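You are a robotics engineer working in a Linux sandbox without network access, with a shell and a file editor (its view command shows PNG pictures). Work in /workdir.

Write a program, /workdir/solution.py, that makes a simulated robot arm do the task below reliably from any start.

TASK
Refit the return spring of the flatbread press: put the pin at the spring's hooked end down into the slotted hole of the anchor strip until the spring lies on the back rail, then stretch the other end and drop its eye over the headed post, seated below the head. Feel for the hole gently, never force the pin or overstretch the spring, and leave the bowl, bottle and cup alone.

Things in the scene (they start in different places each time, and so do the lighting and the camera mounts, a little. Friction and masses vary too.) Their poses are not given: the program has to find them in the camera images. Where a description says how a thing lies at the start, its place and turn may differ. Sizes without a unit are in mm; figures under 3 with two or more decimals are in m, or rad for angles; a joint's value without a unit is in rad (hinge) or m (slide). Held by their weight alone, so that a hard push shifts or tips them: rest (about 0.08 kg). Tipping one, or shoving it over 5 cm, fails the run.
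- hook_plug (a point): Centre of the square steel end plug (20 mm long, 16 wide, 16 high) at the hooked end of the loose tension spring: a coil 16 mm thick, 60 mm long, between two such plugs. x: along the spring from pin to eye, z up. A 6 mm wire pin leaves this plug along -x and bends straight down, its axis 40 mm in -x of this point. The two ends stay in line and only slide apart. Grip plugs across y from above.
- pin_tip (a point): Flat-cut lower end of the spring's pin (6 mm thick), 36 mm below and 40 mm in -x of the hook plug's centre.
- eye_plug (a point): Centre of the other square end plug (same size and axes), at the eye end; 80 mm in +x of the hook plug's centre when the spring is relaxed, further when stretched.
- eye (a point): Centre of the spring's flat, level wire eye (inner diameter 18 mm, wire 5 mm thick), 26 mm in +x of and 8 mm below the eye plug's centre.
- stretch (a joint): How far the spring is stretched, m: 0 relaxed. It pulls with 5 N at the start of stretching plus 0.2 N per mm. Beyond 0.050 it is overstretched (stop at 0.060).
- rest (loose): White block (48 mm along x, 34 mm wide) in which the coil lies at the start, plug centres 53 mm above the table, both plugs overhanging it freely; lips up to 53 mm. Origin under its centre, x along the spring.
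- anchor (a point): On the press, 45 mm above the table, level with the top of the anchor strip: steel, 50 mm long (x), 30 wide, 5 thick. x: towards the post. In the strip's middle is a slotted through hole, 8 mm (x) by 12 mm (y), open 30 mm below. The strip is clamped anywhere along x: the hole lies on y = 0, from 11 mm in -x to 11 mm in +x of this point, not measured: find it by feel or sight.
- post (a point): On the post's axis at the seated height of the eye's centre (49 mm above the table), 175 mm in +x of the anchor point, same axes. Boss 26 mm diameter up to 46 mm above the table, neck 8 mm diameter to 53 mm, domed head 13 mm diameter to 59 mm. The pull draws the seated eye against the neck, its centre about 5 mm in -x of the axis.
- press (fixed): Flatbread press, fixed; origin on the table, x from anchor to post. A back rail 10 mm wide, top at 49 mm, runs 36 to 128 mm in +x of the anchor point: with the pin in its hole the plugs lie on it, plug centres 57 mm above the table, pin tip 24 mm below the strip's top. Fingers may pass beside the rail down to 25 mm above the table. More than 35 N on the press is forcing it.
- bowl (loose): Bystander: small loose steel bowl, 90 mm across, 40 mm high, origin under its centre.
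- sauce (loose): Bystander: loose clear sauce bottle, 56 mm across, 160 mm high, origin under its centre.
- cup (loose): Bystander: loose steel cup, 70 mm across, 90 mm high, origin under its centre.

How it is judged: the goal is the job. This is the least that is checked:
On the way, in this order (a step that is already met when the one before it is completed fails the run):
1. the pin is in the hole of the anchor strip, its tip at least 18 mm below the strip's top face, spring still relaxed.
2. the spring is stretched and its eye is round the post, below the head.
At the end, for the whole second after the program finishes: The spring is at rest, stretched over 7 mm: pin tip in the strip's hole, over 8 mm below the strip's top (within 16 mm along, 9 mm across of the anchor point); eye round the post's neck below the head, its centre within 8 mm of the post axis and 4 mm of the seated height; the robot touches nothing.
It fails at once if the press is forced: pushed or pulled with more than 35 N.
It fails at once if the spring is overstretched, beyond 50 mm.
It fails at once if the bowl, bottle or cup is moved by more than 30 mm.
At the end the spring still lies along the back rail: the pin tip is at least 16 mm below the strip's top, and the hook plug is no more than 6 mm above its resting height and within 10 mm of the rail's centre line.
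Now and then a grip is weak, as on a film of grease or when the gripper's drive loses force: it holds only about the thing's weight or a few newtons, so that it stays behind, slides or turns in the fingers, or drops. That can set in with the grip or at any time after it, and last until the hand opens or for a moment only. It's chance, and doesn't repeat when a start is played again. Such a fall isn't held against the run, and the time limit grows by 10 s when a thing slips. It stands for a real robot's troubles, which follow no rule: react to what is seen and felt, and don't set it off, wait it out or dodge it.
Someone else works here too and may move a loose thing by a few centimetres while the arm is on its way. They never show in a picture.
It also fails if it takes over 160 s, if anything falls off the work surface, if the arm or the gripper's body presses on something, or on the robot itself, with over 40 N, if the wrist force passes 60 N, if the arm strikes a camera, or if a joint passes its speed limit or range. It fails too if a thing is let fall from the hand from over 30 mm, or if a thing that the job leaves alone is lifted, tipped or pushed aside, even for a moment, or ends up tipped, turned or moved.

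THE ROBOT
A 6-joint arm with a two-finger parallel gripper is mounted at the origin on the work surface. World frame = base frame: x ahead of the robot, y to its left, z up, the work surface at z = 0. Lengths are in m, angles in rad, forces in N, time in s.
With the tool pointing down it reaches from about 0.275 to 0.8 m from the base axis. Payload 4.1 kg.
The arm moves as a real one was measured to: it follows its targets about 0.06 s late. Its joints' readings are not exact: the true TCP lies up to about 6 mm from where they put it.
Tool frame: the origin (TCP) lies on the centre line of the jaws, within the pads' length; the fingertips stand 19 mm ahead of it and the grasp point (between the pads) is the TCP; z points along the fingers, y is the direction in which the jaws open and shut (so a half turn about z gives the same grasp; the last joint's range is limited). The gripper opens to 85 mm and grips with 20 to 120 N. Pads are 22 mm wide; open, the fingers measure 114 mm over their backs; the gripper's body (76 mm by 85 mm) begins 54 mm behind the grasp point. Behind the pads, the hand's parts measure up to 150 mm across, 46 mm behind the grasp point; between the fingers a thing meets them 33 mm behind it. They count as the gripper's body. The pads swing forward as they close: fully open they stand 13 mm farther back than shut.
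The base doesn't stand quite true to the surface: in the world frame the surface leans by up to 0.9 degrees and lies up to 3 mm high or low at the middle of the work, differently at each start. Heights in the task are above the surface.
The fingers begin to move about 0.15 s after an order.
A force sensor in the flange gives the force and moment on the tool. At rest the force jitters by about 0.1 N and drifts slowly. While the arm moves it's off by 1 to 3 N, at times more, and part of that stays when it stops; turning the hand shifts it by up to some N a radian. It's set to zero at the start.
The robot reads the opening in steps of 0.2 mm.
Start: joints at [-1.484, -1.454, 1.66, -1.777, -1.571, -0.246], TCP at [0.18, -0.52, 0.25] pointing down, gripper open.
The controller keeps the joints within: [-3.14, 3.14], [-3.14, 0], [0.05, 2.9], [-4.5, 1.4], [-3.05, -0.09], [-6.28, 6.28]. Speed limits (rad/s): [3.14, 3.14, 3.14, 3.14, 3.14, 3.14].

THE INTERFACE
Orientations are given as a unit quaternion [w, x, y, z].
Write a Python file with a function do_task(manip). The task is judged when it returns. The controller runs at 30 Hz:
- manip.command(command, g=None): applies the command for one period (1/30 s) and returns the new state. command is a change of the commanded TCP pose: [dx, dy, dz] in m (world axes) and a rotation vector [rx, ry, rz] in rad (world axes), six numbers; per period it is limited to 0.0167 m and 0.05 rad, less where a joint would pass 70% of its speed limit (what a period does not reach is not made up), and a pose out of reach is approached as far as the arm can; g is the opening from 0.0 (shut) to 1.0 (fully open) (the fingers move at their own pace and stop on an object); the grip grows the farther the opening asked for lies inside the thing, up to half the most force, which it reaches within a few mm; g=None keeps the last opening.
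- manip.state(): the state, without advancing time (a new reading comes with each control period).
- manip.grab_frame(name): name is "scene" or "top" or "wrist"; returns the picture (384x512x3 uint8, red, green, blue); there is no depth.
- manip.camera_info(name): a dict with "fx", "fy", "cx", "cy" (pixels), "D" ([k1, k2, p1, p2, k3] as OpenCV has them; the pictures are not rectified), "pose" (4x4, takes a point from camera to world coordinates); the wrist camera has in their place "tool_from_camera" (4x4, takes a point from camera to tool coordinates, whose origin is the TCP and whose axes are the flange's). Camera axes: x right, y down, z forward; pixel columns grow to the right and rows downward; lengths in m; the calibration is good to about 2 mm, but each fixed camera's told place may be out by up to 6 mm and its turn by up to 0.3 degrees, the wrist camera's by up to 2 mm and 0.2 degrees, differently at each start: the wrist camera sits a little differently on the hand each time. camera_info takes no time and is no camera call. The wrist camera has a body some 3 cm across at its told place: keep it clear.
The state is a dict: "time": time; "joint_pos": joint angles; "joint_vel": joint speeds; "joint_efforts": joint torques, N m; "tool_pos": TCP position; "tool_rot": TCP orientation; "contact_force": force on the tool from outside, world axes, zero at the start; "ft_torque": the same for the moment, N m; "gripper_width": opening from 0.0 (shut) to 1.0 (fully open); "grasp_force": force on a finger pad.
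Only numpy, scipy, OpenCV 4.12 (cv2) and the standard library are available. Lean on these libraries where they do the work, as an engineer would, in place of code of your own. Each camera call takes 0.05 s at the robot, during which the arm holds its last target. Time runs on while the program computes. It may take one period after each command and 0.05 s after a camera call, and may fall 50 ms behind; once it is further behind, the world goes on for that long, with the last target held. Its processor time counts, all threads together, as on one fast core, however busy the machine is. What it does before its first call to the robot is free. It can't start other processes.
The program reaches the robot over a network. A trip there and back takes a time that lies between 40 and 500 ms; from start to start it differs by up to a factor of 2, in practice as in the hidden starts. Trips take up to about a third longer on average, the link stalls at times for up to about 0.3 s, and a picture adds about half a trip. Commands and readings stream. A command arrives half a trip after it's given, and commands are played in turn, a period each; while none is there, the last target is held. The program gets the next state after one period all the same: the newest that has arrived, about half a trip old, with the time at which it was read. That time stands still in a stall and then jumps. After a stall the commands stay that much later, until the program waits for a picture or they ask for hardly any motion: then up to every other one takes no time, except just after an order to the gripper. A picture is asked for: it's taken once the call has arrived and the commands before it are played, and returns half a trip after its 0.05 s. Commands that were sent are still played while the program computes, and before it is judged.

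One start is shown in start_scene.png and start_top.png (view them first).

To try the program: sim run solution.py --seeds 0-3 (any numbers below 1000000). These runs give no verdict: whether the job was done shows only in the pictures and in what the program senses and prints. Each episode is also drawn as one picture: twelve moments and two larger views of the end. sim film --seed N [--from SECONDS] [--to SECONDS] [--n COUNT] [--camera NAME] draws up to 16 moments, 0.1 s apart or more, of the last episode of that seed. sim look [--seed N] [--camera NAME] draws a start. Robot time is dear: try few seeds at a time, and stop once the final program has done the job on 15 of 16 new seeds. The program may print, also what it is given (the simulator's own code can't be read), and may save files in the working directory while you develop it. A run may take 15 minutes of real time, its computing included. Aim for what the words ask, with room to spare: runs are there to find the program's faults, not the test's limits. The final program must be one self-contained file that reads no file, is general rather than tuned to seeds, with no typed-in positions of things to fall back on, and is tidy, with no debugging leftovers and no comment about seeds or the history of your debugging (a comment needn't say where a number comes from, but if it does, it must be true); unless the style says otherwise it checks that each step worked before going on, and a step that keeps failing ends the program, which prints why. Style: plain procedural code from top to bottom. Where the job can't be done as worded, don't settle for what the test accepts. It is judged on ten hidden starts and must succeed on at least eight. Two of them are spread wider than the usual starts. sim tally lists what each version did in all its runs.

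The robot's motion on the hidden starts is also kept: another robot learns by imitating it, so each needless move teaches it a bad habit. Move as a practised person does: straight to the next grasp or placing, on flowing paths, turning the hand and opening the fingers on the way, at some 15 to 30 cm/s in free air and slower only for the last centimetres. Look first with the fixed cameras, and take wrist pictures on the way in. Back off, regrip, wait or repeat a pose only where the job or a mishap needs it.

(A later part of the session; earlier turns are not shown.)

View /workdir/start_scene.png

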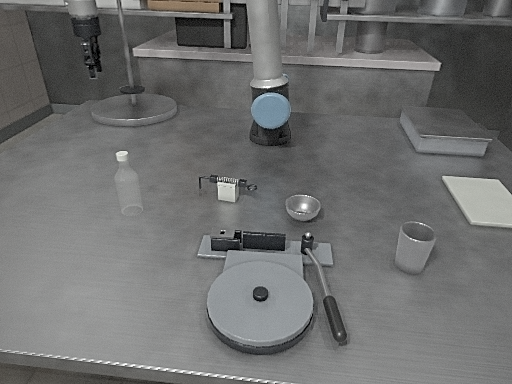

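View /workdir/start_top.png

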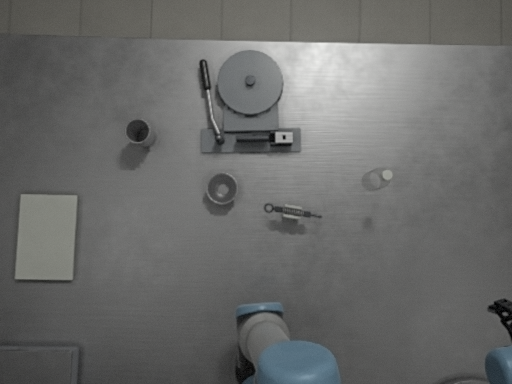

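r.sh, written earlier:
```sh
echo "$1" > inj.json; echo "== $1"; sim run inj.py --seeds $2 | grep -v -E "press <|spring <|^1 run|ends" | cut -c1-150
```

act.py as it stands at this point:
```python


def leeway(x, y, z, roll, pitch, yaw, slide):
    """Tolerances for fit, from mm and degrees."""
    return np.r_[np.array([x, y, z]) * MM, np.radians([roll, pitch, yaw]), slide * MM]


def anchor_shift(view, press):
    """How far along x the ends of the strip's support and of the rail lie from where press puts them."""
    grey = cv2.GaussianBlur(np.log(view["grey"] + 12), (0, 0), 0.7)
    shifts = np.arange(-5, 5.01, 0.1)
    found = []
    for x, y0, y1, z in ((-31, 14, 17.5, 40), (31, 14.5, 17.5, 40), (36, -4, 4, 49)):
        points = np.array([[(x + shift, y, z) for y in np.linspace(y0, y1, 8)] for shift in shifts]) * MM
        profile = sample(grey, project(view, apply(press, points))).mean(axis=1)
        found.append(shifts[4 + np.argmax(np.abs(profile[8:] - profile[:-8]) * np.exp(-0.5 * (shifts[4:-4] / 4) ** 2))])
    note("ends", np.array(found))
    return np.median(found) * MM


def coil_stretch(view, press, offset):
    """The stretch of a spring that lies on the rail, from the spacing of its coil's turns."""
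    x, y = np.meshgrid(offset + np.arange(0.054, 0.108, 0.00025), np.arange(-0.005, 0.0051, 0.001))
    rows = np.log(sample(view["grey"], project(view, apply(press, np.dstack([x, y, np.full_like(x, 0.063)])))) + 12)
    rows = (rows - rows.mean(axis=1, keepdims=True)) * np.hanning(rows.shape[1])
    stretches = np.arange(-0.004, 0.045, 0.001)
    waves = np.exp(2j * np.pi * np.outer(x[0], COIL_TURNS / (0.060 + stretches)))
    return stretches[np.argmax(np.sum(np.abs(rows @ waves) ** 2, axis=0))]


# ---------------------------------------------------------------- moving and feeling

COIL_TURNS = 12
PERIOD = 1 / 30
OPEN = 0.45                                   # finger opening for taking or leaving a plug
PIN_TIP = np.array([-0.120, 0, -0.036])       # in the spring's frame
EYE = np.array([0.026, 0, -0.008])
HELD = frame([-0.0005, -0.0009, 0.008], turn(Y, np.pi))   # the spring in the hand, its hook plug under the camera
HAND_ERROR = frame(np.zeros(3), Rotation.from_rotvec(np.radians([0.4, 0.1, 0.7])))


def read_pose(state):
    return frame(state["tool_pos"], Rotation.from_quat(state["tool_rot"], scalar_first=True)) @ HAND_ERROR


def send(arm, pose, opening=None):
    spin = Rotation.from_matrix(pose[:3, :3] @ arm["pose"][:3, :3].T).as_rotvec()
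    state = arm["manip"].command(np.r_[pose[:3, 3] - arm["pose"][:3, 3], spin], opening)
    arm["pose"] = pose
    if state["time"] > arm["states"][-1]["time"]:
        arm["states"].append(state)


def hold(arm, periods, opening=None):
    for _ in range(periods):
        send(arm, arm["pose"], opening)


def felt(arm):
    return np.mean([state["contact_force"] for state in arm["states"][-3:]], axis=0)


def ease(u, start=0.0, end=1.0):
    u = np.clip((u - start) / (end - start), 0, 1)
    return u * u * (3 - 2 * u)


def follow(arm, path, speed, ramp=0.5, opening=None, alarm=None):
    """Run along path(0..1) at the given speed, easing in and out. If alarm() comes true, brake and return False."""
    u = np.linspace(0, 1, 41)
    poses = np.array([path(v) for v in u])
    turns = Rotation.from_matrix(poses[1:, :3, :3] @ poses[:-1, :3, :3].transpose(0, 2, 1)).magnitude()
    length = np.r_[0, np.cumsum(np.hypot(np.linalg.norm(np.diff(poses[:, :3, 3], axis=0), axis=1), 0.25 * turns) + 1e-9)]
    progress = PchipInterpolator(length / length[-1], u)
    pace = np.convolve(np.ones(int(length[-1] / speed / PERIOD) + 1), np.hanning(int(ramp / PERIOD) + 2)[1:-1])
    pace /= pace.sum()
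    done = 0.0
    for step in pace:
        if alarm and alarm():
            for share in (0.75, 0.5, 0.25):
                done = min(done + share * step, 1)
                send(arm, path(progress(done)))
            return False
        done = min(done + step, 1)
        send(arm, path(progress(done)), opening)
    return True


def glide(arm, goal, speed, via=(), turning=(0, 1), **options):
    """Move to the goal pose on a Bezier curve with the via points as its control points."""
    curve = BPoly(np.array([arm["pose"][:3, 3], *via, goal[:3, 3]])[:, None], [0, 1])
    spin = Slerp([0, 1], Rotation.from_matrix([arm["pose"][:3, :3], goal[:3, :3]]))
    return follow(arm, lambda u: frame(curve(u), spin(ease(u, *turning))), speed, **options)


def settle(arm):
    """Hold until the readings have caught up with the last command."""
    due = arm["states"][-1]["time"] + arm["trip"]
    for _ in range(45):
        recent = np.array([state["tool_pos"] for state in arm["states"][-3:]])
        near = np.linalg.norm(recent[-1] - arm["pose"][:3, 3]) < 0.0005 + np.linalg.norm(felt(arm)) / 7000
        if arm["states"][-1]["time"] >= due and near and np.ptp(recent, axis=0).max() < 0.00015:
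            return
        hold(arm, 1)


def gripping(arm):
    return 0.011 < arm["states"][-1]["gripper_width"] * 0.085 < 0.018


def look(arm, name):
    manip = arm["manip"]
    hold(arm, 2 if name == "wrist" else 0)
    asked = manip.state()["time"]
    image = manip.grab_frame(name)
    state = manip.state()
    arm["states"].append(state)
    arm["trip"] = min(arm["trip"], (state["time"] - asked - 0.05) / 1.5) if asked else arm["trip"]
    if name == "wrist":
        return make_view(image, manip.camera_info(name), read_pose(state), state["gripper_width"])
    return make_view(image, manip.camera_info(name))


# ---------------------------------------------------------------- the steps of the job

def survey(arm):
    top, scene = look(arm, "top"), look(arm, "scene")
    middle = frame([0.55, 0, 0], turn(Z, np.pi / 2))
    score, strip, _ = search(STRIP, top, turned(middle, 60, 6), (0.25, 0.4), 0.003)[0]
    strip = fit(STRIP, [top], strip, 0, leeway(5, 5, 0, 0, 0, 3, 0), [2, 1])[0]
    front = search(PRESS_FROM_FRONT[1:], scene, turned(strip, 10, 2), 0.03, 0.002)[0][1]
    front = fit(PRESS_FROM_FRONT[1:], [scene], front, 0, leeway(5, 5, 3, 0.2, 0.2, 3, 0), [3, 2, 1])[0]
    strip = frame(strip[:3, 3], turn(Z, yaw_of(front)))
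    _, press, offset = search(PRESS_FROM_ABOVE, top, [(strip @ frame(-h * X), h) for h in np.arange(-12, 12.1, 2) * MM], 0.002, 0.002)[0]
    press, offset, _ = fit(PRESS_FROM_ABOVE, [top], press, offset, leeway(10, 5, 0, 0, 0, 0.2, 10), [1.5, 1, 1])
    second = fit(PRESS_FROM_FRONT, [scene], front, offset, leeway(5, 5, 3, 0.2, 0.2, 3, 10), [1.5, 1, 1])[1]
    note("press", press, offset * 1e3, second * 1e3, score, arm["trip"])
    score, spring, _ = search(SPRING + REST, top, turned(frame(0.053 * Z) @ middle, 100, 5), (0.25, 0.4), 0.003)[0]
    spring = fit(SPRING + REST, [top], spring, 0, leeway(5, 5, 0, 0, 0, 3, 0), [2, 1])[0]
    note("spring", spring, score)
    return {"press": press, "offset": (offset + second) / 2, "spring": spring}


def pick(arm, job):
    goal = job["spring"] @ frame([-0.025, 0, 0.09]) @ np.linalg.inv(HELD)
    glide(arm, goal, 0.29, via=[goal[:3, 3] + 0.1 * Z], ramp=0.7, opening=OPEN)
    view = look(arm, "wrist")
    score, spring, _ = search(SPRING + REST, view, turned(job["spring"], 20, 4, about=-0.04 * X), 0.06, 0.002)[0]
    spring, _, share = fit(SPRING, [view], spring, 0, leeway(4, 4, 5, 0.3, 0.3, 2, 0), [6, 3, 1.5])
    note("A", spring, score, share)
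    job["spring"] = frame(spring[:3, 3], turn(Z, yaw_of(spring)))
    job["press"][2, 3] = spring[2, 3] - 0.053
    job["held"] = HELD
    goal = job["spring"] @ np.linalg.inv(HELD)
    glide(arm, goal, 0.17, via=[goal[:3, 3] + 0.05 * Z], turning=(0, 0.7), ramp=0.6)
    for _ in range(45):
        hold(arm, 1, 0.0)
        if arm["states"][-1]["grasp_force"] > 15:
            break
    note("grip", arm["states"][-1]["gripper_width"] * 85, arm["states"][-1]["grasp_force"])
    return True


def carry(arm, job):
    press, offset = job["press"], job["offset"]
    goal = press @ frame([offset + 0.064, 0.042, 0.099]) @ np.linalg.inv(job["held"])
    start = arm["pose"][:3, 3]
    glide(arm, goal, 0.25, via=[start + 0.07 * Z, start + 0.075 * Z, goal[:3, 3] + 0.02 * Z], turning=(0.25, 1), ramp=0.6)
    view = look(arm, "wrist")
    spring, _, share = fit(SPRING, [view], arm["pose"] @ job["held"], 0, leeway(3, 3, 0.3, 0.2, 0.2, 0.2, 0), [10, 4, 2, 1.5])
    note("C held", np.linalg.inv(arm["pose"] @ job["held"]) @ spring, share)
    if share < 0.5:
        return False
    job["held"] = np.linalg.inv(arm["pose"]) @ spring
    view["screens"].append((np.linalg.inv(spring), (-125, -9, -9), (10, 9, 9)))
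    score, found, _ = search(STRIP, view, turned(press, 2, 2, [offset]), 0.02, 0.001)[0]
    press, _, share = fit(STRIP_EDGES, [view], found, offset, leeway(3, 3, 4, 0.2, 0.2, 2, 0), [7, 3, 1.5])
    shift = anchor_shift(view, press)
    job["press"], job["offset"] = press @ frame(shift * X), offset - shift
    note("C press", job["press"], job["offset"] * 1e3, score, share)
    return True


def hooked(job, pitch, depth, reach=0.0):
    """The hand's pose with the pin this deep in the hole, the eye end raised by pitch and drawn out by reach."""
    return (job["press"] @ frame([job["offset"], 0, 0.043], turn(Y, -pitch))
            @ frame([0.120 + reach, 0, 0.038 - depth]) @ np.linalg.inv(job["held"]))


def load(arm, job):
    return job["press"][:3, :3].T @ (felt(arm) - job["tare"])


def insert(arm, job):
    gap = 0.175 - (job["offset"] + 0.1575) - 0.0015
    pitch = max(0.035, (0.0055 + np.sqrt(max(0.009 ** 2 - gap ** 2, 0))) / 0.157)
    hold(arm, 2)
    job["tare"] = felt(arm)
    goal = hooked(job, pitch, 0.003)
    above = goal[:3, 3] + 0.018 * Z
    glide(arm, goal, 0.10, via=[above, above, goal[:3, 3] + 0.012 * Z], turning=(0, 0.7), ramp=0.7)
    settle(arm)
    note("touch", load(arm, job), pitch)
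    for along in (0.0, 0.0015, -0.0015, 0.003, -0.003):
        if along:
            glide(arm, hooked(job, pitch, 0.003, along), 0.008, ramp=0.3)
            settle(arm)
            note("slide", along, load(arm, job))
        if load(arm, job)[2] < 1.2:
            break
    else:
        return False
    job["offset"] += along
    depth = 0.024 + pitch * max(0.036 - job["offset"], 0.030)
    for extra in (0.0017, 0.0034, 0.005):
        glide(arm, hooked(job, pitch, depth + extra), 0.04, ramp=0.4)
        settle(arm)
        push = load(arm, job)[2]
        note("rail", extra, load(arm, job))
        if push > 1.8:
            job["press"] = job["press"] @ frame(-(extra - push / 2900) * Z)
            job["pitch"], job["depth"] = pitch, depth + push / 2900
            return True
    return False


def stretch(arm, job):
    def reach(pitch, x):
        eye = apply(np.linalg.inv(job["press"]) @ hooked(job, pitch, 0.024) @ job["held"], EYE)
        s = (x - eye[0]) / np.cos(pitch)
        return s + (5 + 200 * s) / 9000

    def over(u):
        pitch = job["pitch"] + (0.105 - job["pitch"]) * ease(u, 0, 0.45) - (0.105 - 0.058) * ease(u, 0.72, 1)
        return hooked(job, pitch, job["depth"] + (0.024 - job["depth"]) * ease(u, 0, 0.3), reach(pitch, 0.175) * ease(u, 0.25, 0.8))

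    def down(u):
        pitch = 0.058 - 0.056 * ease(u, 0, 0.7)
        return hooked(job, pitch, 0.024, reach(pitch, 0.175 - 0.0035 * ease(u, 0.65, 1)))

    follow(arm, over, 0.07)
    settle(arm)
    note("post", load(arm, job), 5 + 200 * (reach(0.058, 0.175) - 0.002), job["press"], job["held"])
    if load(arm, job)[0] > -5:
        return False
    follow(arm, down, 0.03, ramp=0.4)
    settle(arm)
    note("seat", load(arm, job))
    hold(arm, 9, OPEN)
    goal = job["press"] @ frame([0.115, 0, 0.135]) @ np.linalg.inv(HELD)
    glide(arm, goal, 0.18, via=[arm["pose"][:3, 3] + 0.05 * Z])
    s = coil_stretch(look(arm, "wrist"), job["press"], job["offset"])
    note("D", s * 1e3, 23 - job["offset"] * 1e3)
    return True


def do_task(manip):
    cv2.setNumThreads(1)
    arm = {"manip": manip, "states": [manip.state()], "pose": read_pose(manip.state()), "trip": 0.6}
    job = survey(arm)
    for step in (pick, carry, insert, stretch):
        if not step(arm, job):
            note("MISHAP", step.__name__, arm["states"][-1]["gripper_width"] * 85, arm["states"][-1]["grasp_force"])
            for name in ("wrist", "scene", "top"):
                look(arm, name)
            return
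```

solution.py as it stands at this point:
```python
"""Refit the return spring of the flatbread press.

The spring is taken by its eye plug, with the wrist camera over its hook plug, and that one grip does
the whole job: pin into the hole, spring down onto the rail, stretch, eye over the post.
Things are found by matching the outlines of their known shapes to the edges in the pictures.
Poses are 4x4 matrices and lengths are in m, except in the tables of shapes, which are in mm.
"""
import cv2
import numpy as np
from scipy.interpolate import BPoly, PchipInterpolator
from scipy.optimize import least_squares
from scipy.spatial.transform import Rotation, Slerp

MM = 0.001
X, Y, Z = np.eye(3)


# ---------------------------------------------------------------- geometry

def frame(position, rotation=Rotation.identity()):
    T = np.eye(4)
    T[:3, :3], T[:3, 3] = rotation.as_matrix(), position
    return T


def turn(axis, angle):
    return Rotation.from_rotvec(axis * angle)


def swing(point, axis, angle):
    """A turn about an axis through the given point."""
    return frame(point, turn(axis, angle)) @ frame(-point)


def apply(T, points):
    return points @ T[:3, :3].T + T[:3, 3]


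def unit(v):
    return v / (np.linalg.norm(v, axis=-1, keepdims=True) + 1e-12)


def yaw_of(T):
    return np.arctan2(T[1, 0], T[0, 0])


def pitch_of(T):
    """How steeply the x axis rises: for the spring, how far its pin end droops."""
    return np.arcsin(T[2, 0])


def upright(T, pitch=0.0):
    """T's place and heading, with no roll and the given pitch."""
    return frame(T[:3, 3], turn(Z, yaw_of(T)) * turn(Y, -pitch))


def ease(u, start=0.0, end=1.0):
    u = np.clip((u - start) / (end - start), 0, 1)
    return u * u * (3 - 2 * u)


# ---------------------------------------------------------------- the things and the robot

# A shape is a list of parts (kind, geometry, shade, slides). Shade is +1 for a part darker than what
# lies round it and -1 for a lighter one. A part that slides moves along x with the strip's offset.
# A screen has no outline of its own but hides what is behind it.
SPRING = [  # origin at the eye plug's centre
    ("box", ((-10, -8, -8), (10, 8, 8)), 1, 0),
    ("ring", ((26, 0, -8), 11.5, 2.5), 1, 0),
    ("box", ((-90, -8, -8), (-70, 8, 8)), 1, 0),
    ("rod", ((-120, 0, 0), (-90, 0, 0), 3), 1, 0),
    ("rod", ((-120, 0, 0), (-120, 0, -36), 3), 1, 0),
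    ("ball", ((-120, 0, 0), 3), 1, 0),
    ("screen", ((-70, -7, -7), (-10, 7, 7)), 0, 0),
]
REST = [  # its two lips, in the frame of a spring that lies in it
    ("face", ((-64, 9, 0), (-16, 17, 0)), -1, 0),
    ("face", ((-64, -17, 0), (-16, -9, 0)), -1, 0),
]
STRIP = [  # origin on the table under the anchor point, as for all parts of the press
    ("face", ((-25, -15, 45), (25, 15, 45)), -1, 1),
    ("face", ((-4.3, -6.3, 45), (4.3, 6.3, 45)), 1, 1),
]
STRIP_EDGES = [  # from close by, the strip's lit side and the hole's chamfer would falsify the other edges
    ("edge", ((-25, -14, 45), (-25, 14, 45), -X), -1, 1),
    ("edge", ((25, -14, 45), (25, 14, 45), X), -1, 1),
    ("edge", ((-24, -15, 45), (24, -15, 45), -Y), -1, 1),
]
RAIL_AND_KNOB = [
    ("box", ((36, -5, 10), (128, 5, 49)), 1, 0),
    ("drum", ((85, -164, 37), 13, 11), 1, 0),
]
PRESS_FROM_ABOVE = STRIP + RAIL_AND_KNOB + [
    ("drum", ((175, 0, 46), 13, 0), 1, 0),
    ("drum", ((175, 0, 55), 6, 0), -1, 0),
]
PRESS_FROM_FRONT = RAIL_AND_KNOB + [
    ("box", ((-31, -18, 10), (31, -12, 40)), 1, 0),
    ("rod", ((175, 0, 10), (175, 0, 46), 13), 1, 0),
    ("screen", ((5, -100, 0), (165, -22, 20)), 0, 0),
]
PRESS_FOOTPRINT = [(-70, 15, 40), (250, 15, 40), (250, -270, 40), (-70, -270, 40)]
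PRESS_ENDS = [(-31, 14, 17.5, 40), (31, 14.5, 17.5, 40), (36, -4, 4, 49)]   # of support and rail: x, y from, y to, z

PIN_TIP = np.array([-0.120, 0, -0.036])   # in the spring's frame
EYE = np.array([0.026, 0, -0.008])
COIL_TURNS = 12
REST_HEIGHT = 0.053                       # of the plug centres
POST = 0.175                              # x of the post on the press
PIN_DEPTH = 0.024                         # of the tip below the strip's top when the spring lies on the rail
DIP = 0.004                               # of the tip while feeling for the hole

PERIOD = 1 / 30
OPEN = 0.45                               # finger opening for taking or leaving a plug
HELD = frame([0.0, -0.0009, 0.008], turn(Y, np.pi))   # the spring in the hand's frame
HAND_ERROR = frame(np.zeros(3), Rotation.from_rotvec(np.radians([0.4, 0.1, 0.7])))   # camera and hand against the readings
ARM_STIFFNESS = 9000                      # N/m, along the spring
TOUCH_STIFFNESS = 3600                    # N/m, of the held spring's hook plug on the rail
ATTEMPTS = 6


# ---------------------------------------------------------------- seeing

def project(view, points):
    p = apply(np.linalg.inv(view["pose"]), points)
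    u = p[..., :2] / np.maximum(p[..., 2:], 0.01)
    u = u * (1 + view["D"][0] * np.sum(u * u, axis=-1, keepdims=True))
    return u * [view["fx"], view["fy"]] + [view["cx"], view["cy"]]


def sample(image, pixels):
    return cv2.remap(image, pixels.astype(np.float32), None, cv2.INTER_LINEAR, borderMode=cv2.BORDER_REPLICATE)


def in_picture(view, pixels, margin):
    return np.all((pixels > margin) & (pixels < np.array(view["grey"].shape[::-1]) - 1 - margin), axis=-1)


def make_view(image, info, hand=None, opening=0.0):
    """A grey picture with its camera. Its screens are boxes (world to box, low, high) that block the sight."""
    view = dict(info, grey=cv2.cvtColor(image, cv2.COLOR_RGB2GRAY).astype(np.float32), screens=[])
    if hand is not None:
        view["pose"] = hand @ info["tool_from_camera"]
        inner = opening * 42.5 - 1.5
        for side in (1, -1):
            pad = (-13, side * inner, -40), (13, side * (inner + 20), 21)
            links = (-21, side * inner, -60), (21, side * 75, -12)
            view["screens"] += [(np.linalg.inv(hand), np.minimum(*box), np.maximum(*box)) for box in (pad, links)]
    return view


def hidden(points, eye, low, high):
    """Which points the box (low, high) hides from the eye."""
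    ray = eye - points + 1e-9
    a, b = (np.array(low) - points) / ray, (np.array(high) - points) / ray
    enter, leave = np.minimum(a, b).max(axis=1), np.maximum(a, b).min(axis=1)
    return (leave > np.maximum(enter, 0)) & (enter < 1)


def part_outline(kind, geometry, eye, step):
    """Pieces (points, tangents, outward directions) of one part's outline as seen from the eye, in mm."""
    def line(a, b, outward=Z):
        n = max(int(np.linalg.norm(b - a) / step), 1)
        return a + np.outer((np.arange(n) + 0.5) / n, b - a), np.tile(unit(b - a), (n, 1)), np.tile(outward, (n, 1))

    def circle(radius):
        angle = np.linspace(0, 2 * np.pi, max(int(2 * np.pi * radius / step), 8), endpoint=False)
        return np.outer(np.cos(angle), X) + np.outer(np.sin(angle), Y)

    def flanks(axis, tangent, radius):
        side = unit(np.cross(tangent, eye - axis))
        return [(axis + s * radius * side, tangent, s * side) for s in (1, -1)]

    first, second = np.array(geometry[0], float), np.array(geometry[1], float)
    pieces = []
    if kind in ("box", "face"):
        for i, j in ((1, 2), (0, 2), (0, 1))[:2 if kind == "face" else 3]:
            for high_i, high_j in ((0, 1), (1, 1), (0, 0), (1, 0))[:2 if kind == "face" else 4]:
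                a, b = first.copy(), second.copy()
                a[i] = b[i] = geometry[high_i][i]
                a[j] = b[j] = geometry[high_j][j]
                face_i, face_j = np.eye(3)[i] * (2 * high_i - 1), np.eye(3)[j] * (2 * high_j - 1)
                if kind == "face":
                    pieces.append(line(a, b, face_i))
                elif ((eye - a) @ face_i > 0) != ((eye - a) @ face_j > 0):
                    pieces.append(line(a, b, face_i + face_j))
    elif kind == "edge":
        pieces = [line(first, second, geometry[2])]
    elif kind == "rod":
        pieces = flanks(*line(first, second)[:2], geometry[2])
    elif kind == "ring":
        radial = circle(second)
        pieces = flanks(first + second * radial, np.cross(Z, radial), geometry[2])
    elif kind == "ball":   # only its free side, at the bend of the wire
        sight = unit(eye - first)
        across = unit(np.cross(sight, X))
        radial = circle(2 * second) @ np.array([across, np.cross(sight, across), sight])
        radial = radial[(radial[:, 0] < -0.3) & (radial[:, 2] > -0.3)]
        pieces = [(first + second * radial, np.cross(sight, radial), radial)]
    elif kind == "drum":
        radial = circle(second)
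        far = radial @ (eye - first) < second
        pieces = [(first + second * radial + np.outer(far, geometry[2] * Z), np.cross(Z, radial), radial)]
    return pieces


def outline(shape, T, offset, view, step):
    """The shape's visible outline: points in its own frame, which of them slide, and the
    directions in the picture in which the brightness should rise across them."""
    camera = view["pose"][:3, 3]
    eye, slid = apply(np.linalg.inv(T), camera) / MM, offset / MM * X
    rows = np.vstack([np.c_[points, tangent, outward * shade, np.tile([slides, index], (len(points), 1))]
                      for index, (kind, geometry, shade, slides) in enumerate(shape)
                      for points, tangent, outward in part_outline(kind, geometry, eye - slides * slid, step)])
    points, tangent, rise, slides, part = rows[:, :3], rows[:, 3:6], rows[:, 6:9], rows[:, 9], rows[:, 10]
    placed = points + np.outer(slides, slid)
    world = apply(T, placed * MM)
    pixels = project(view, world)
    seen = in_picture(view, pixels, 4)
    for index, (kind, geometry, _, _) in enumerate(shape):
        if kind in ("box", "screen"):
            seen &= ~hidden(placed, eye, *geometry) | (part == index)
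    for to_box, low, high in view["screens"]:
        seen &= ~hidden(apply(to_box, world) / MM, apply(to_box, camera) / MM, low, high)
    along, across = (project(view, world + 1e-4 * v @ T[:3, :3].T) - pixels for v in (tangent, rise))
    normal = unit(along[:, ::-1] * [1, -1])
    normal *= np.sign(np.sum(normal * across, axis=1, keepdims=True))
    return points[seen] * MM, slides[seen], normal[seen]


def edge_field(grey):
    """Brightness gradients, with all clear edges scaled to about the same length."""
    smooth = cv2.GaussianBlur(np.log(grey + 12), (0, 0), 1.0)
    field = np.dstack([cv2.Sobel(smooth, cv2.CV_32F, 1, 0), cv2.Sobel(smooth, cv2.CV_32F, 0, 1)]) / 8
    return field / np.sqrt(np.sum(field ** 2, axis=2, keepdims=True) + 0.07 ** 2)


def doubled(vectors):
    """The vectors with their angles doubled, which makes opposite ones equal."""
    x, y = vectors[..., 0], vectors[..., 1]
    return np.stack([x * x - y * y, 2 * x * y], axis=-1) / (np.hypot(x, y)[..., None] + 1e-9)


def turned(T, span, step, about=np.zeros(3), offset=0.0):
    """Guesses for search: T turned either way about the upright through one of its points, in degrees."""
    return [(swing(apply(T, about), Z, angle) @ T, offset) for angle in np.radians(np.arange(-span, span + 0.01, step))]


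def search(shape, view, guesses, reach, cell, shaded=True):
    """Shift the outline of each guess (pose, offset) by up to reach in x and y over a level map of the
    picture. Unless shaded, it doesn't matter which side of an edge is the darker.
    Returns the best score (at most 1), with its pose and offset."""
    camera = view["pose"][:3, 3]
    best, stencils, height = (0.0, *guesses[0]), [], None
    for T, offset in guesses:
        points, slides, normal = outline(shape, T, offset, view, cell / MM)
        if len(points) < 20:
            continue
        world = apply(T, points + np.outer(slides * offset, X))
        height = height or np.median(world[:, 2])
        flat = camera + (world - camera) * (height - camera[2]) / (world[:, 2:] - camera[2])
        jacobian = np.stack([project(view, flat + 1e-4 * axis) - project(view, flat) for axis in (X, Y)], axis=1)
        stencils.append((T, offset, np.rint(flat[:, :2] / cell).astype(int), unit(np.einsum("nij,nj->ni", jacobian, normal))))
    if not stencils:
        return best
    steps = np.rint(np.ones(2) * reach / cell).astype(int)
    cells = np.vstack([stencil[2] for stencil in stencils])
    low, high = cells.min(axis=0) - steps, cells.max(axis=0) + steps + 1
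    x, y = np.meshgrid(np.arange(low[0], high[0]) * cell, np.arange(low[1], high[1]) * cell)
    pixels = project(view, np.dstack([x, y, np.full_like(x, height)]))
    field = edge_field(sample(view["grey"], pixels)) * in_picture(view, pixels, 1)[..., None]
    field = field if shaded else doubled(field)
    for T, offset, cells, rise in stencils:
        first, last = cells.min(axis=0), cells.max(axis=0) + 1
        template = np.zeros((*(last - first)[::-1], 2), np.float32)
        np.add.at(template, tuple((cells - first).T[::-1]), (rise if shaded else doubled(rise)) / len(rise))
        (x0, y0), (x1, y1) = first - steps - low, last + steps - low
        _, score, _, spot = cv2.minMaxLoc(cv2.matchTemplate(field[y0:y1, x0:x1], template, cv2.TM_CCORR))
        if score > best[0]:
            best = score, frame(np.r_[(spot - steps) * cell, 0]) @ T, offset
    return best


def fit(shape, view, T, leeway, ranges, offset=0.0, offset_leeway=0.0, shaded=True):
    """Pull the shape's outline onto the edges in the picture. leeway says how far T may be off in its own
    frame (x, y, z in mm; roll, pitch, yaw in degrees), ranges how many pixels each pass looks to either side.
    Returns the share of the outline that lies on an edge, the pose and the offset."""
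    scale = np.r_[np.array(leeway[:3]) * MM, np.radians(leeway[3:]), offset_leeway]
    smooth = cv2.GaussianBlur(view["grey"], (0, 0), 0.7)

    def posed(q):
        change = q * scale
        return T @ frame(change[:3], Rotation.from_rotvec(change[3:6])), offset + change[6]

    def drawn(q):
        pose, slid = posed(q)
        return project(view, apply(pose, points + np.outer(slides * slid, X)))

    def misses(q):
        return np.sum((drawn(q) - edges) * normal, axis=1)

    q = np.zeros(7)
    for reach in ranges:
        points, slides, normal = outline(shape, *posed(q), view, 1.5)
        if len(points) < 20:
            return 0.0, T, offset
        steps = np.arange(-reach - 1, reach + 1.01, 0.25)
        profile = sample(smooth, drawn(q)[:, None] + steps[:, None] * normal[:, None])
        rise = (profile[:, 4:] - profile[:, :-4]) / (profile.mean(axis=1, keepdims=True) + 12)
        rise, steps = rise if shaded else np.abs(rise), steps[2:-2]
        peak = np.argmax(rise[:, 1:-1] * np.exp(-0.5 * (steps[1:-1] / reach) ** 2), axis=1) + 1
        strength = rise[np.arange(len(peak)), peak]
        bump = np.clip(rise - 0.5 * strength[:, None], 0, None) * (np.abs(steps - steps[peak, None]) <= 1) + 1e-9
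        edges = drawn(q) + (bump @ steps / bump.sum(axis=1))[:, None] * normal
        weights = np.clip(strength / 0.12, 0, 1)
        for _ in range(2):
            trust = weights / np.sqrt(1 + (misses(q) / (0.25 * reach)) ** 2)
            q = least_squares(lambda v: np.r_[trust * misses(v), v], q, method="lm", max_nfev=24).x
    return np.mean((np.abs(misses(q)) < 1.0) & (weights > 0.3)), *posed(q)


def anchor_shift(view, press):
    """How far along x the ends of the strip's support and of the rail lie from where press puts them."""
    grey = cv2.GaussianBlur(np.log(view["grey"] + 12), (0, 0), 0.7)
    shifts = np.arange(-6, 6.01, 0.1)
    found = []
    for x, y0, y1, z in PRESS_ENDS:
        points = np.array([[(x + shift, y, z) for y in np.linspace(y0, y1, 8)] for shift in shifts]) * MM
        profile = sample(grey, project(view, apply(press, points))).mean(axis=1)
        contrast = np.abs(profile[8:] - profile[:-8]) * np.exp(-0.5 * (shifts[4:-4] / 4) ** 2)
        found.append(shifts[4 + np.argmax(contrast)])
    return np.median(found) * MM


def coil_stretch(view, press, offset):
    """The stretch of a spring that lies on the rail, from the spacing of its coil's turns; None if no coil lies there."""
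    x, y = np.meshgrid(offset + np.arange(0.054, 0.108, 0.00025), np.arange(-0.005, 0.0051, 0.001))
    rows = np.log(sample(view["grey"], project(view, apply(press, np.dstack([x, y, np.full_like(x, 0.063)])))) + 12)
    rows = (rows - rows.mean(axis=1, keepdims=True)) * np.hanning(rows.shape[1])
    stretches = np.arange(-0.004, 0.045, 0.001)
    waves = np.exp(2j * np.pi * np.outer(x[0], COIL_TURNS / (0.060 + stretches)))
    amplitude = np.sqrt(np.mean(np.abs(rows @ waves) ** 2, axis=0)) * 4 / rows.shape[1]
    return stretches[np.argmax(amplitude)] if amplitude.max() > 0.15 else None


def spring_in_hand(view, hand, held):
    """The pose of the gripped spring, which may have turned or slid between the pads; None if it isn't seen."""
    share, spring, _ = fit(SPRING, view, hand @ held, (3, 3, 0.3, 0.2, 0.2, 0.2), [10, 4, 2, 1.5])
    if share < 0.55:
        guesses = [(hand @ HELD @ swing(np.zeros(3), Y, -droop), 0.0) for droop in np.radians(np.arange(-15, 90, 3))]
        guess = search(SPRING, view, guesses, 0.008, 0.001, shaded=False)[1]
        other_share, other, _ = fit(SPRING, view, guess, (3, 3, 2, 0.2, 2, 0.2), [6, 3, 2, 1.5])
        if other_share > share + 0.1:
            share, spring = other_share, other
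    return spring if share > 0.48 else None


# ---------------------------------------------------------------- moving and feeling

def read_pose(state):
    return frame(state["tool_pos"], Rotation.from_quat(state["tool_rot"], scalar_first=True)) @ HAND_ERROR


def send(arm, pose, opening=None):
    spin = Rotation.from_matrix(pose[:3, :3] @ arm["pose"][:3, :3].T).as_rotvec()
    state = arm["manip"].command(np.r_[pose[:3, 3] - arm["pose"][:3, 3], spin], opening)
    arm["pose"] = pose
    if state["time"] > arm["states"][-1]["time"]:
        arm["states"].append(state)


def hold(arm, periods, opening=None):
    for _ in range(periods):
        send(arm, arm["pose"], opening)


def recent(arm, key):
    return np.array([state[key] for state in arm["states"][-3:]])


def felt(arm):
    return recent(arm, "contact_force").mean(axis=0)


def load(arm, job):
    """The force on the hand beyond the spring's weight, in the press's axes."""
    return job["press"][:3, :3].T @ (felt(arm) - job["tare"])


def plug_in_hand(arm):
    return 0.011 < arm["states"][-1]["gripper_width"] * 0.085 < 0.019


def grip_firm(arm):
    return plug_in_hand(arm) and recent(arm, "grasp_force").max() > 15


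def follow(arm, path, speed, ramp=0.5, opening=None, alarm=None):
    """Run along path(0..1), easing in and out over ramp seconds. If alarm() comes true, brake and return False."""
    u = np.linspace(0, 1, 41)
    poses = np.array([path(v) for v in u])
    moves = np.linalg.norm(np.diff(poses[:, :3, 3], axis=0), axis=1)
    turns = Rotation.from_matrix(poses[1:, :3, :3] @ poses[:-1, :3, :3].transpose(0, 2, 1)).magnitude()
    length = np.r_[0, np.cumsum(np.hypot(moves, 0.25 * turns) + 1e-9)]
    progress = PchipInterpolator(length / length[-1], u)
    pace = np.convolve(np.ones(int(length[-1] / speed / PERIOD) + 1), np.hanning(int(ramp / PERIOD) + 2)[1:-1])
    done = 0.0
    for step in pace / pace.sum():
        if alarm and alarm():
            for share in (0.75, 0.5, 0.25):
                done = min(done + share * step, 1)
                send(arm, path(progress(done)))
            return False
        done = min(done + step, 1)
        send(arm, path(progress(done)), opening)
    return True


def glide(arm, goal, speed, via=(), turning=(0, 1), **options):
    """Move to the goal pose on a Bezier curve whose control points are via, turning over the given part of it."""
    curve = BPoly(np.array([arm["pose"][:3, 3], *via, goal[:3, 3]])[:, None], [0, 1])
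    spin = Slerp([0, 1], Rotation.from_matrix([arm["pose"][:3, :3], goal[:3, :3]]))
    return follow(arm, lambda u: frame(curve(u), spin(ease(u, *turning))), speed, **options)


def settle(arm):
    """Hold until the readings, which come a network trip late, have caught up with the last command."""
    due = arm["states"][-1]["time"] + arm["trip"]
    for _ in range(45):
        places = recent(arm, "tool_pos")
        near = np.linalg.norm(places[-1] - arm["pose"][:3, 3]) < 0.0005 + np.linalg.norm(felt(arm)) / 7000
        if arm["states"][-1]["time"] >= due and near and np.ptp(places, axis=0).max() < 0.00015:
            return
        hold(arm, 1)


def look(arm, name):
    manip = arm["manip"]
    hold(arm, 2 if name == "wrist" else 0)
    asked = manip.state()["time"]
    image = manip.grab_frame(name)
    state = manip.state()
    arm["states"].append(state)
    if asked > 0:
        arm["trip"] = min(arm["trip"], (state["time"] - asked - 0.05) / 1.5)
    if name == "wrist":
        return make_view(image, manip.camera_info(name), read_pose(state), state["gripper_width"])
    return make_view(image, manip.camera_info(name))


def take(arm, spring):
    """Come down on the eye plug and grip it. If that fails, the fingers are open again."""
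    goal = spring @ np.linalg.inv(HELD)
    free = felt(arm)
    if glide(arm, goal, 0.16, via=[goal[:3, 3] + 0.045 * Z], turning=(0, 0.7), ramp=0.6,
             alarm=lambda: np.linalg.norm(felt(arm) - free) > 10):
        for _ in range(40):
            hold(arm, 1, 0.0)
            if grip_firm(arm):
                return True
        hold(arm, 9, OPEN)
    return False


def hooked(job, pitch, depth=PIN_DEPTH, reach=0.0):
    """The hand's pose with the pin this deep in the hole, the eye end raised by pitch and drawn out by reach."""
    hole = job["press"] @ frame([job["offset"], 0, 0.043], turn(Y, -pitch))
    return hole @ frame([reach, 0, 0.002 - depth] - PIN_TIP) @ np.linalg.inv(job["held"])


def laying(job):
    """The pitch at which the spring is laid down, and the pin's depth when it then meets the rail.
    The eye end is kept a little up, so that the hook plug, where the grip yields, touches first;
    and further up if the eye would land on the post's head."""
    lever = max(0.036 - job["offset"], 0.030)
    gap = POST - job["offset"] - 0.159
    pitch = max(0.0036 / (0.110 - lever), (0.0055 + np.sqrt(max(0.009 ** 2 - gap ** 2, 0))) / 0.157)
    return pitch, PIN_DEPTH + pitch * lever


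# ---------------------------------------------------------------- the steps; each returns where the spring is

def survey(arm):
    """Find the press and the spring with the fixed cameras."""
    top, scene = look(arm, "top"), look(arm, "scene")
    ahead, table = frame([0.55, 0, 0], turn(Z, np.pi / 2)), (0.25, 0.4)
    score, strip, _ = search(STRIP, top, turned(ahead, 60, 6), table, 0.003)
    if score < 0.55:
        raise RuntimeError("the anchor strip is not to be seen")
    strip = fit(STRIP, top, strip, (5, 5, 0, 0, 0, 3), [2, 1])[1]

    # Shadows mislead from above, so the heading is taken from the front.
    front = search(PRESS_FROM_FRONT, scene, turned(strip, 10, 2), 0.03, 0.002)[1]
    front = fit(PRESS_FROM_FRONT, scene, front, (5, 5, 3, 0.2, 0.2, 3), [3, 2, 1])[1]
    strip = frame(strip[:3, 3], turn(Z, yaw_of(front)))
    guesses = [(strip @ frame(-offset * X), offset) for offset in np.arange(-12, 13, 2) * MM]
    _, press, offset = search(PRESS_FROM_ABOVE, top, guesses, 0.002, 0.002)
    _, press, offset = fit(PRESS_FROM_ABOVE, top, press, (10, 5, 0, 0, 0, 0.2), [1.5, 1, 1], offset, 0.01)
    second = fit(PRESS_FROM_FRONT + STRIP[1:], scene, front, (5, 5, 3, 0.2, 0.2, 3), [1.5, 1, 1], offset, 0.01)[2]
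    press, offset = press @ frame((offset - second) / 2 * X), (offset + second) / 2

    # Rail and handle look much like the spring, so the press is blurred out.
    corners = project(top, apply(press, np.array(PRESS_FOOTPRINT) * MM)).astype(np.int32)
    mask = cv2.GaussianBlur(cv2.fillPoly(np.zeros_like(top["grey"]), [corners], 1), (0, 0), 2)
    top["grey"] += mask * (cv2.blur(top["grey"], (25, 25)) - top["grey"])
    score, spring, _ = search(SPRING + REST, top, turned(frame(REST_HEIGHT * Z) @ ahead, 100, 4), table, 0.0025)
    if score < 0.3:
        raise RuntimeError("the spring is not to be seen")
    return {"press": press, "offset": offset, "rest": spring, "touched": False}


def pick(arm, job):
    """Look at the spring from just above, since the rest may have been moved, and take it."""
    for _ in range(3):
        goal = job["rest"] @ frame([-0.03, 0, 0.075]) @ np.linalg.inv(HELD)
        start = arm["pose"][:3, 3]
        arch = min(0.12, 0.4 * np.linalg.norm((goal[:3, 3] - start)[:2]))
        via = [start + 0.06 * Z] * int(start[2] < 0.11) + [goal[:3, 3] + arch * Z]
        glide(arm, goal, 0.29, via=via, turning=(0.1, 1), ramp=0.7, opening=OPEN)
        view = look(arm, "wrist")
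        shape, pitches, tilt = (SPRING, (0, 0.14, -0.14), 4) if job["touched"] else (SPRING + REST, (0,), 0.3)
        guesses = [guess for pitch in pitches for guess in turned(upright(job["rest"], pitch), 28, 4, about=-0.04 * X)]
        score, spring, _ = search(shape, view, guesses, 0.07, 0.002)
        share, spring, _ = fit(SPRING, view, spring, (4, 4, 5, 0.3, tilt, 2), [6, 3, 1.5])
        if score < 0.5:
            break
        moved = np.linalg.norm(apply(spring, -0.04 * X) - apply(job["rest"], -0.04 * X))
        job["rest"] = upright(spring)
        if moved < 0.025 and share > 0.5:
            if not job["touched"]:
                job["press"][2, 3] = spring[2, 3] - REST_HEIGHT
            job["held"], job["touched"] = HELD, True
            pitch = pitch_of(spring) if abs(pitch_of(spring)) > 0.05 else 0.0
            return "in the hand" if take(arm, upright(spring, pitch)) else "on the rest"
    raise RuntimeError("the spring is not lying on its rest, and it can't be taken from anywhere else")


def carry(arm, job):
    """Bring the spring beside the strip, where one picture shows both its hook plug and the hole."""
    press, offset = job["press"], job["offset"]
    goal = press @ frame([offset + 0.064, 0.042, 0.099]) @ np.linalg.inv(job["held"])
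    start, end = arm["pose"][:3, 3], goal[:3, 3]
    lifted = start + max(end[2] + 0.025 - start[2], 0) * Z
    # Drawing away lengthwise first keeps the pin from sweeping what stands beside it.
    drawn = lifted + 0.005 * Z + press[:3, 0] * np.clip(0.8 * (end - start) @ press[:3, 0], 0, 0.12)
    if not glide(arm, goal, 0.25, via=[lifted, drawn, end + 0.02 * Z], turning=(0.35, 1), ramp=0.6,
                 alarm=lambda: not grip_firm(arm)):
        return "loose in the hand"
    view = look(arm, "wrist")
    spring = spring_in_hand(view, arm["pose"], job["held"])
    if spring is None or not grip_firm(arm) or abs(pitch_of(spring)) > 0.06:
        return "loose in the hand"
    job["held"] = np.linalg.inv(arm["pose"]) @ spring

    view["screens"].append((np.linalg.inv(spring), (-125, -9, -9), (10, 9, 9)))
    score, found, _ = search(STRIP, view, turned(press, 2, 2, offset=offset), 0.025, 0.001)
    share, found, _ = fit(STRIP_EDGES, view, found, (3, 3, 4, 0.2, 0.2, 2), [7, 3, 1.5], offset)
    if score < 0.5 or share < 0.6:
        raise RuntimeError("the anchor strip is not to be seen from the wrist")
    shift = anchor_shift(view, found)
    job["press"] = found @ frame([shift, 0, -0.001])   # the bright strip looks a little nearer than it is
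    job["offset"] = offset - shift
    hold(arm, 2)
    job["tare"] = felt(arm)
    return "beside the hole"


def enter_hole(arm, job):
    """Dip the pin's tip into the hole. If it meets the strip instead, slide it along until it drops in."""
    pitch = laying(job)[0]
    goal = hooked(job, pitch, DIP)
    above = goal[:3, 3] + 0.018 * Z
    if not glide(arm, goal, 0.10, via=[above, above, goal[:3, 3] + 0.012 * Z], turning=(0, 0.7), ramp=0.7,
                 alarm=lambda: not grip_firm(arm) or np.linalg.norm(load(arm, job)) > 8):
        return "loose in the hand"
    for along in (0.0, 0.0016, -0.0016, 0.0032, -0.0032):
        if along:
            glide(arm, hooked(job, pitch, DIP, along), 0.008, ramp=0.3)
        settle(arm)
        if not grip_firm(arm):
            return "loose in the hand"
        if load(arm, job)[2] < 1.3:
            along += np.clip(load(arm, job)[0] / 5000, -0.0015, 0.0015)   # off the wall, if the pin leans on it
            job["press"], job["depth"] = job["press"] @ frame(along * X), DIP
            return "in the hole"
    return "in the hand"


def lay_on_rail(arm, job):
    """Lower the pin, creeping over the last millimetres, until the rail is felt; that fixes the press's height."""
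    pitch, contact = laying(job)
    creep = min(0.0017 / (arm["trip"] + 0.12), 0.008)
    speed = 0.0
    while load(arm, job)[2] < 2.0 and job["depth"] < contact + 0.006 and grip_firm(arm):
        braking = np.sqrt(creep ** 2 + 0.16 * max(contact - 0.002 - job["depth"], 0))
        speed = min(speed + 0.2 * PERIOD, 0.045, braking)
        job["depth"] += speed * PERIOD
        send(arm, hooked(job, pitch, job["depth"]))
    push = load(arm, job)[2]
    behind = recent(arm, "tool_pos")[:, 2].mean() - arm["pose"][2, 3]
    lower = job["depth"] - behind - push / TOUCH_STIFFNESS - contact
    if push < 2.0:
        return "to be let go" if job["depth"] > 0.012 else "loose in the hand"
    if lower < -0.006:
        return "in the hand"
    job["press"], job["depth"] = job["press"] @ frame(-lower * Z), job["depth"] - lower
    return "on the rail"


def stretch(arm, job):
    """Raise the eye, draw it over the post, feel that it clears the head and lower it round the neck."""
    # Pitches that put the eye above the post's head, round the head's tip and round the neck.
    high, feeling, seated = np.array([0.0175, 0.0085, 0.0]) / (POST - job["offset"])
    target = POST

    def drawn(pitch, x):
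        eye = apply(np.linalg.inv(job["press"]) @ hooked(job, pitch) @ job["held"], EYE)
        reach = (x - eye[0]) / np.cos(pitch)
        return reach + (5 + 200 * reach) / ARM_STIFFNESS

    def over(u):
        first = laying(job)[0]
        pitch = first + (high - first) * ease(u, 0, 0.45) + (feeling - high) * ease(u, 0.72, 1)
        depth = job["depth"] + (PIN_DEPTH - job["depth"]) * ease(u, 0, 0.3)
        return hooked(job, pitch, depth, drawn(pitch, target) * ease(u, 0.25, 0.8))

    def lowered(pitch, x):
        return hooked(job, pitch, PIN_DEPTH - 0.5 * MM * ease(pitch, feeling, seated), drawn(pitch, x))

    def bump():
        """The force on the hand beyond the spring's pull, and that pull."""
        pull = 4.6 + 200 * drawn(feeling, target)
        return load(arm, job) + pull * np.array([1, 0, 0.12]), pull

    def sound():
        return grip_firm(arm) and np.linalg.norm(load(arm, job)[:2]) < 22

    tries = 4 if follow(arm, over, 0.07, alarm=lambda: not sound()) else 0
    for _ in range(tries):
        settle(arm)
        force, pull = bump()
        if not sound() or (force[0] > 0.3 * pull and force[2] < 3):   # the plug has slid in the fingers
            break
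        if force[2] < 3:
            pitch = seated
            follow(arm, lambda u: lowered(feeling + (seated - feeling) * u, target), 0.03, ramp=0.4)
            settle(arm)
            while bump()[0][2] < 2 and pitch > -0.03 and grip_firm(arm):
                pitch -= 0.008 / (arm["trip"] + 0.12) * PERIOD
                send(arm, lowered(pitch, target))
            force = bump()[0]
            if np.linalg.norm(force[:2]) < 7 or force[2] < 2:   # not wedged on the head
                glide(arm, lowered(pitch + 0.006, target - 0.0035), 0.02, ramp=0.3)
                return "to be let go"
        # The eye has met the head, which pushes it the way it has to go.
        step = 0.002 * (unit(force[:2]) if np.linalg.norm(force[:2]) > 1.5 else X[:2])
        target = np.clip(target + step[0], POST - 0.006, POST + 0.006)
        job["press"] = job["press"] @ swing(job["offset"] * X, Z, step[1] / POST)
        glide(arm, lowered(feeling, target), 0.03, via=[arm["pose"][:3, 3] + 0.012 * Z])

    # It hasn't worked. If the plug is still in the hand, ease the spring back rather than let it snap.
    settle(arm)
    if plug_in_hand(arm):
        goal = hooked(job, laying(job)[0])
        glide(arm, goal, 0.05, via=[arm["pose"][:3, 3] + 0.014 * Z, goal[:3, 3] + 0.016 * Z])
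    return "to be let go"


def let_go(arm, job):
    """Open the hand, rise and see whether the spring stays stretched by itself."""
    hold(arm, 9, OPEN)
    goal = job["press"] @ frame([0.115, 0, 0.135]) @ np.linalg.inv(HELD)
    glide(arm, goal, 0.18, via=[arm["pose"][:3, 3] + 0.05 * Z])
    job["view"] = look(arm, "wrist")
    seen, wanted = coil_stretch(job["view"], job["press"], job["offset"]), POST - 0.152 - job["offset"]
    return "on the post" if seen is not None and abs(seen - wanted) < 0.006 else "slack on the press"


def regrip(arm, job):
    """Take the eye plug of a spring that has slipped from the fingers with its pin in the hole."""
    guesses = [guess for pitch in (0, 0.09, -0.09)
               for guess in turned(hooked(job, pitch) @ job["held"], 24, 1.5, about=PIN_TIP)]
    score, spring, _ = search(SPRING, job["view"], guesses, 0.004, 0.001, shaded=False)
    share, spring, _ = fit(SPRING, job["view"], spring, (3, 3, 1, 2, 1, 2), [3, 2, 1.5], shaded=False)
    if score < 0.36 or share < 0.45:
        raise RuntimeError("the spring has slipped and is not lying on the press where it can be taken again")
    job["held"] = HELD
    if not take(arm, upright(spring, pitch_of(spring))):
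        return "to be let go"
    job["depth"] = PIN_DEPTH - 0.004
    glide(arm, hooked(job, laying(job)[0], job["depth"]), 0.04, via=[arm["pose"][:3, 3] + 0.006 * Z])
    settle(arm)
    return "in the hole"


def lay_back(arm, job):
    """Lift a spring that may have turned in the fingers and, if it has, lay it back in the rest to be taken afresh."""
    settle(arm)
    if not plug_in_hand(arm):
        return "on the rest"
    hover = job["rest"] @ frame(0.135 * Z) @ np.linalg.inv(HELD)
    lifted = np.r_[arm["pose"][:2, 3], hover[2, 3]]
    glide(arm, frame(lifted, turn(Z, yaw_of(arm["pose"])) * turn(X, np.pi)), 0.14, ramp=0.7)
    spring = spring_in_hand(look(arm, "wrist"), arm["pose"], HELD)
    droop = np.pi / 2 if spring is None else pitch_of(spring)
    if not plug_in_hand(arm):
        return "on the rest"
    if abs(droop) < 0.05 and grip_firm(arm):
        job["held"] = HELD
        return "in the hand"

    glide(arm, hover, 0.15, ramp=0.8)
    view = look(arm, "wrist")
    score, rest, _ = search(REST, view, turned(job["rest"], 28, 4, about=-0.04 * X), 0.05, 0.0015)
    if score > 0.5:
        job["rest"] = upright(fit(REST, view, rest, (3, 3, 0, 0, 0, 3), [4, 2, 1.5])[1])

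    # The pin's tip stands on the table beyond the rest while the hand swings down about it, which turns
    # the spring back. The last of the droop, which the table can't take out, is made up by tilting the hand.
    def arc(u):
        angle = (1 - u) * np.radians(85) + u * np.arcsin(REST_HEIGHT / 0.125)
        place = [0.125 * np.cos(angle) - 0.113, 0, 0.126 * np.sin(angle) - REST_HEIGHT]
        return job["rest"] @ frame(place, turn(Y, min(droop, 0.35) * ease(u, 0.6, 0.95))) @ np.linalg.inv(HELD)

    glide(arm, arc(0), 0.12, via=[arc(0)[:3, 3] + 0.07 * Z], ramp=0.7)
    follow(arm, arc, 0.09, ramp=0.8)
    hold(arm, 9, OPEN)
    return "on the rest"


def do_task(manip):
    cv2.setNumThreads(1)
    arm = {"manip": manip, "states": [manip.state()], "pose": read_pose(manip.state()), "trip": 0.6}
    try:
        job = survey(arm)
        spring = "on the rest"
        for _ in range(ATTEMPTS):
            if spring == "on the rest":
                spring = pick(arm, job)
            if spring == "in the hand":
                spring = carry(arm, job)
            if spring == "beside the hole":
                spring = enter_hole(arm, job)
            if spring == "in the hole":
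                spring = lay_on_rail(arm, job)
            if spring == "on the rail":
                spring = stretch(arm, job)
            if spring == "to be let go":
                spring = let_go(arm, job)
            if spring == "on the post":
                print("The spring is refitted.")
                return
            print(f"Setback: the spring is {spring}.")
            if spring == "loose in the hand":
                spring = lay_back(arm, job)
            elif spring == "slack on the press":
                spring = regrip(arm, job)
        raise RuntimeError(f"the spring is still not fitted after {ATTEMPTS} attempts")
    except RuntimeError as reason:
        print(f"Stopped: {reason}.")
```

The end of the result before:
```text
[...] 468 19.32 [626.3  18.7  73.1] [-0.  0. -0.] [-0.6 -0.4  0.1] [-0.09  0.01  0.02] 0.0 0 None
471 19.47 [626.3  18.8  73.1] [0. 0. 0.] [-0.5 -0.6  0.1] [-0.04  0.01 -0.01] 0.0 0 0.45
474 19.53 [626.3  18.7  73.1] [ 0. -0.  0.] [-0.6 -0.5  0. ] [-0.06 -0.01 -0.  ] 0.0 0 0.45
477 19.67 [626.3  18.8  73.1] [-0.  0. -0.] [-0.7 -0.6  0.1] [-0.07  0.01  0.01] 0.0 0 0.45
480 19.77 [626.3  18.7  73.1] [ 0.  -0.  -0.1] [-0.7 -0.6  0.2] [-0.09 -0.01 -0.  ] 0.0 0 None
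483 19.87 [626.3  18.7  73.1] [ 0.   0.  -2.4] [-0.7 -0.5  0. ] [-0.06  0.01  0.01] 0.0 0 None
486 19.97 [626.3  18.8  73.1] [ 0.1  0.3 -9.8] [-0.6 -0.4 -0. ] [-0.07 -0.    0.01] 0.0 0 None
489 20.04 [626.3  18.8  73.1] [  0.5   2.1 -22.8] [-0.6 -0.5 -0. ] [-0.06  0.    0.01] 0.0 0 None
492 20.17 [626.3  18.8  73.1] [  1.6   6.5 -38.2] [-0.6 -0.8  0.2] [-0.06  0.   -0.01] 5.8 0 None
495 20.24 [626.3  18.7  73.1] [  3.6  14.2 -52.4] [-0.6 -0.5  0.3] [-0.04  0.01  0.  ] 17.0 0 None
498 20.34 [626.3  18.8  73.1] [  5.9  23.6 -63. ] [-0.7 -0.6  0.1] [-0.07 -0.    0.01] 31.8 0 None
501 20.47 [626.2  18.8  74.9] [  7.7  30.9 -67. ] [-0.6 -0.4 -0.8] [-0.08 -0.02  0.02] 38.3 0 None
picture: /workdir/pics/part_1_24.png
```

```bash
cd /workdir; python - <<'E'
s=open('src.py').read()
def rep(a,b):
    global s
    assert s.count(a)==1,(s.count(a),a)
    s=s.replace(a,b)
rep("[0.0175, 0.0085, 0.0]","[0.0175, 0.0085, -0.0006]")
rep("pitch -= 0.008 /","pitch -= 0.006 /")
rep("pitch + 0.006, target","pitch + 0.005, target")
rep('''    def arc(u):
        angle = (1 - u) * np.radians(85) + u * np.arcsin(REST_HEIGHT / 0.125)
        place = [0.125 * np.cos(angle) - 0.113, 0, 0.126 * np.sin(angle) - REST_HEIGHT]
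''','''    # The swing ends a little high and short, to keep the fingertips off the rest's lips.
    def arc(u):
        angle = (1 - u) * np.radians(85) + u * np.arcsin((REST_HEIGHT + 0.005) / 0.126)
        place = [0.126 * np.cos(angle) - 0.101, 0, 0.126 * np.sin(angle) - REST_HEIGHT]
''')
rep('''    follow(arm, arc, 0.09, ramp=0.8)
''','''    free = felt(arm)
    follow(arm, arc, 0.07, ramp=1.0, alarm=lambda: np.linalg.norm(felt(arm) - free) > 22)
''')
rep("ease(u, 0.6, 0.95)","ease(u, 0.65, 1)")
open('src.py','w').write(s)
E
sh r.sh '{"weak":["carry",0.8,0.35,15.85],"grease":1}' 24;  sh r.sh '{"weak":["carry",0.1,99,15.8]}' 29; sh r.sh '{"hole":[-4,0,0]}' 30
```

```text
== {"weak":["carry",0.8,0.35,15.85],"grease":1}
seed 24: ran (42.65 s, 1.05 s of it while the program computed)
  peaks (forces smoothed over 0.04 s; joint_speed as a share of its limit): {'wrist_N': 13.53, 'joint_speed': 0.27}
  printed:
    6.8 A <(563.49 209.78 54.45)|(-0.28 -0.25 89.29)> 0.582 0.726
    Setback: the spring is loose in the hand.
    13.6 in hand <(1.38 -1.15 -1.94)|(-0.23 -44.20 0.16)> 0.77
    17.2 rest <(16.53 -13.08 0.00)|(0.00 0.00 -4.00)> 0.337
    25.1 A <(565.55 220.81 54.98)|(-0.18 -1.33 89.71)> 0.751 0.786
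    30.1 in hand <(-0.23 -1.21 0.11)|(-0.00 -0.05 -0.06)> 0.624
    32.4 touch 0 (-0.12 -0.02 0.31) 0.0478
    35.0 rail 0.529 (-0.17 0.36 2.26) 1.92
    37.0 post (-0.36 -0.17 0.37) 10.5
    38.4 down (0.07 -0.10 1.99)
    38.4 boss (0.05 0.03 2.66) -0.658
    41.1 D 21 21.7
    The spring is refitted.
    run_371373
seed 24 drawn, picture: /workdir/pics/film_56_24.png
== {"weak":["carry",0.1,99,15.8]}
seed 29: ran (7.57 s, 0.7 s of it while the program computed)
  peaks (forces smoothed over 0.04 s; joint_speed as a share of its limit): {'wrist_N': 3.32, 'joint_speed': 0.34}
  printed:
    6.0 A <(530.34 81.92 52.82)|(-0.11 0.03 70.69)> 0.495 0.766
    Stopped: the spring is not lying on its rest, and it can't be taken from anywhere else.
    run_410838
seed 29 drawn, picture: /workdir/pics/film_57_29.png
== {"hole":[-4,0,0]}
seed 30: ran (32.65 s, 0.57 s of it while the program computed)
  peaks (forces smoothed over 0.04 s; joint_speed as a share of its limit): {'wrist_N': 10.78, 'joint_speed': 0.3}
  printed:
    5.8 A <(372.05 235.15 46.91)|(-0.16 -0.01 117.89)> 0.7 0.817
    10.7 in hand <(-0.02 0.04 -0.04)|(-0.05 0.02 0.04)> 0.77
    12.8 touch 0 (0.65 0.30 3.34) 0.045
    13.8 touch 1.6 (-0.32 -0.26 2.55) 0.045
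    15.0 touch -1.6 (1.03 -0.25 3.42) 0.045
    16.3 touch 3.2 (-0.45 -0.04 2.53) 0.045
    17.9 touch -3.2 (0.93 -0.12 3.25) 0.045
    Setback: the spring is in the hand.
    19.8 in hand <(-0.00 0.05 -0.07)|(-0.10 0.04 0.08)> 0.782
    22.0 touch 0 (-0.28 0.10 -0.19) 0.045
    24.8 rail 2.32 (-0.12 0.50 2.11) 1.71
    26.6 post (0.59 -0.40 -0.25) 9.45
    28.0 down (0.17 0.49 1.24)
    28.6 boss (0.27 0.74 2.10) -1.78
    31.1 D 16 16.7
    The spring is refitted.
    run_391776
seed 30 drawn, picture: /workdir/pics/film_58_30.png
```

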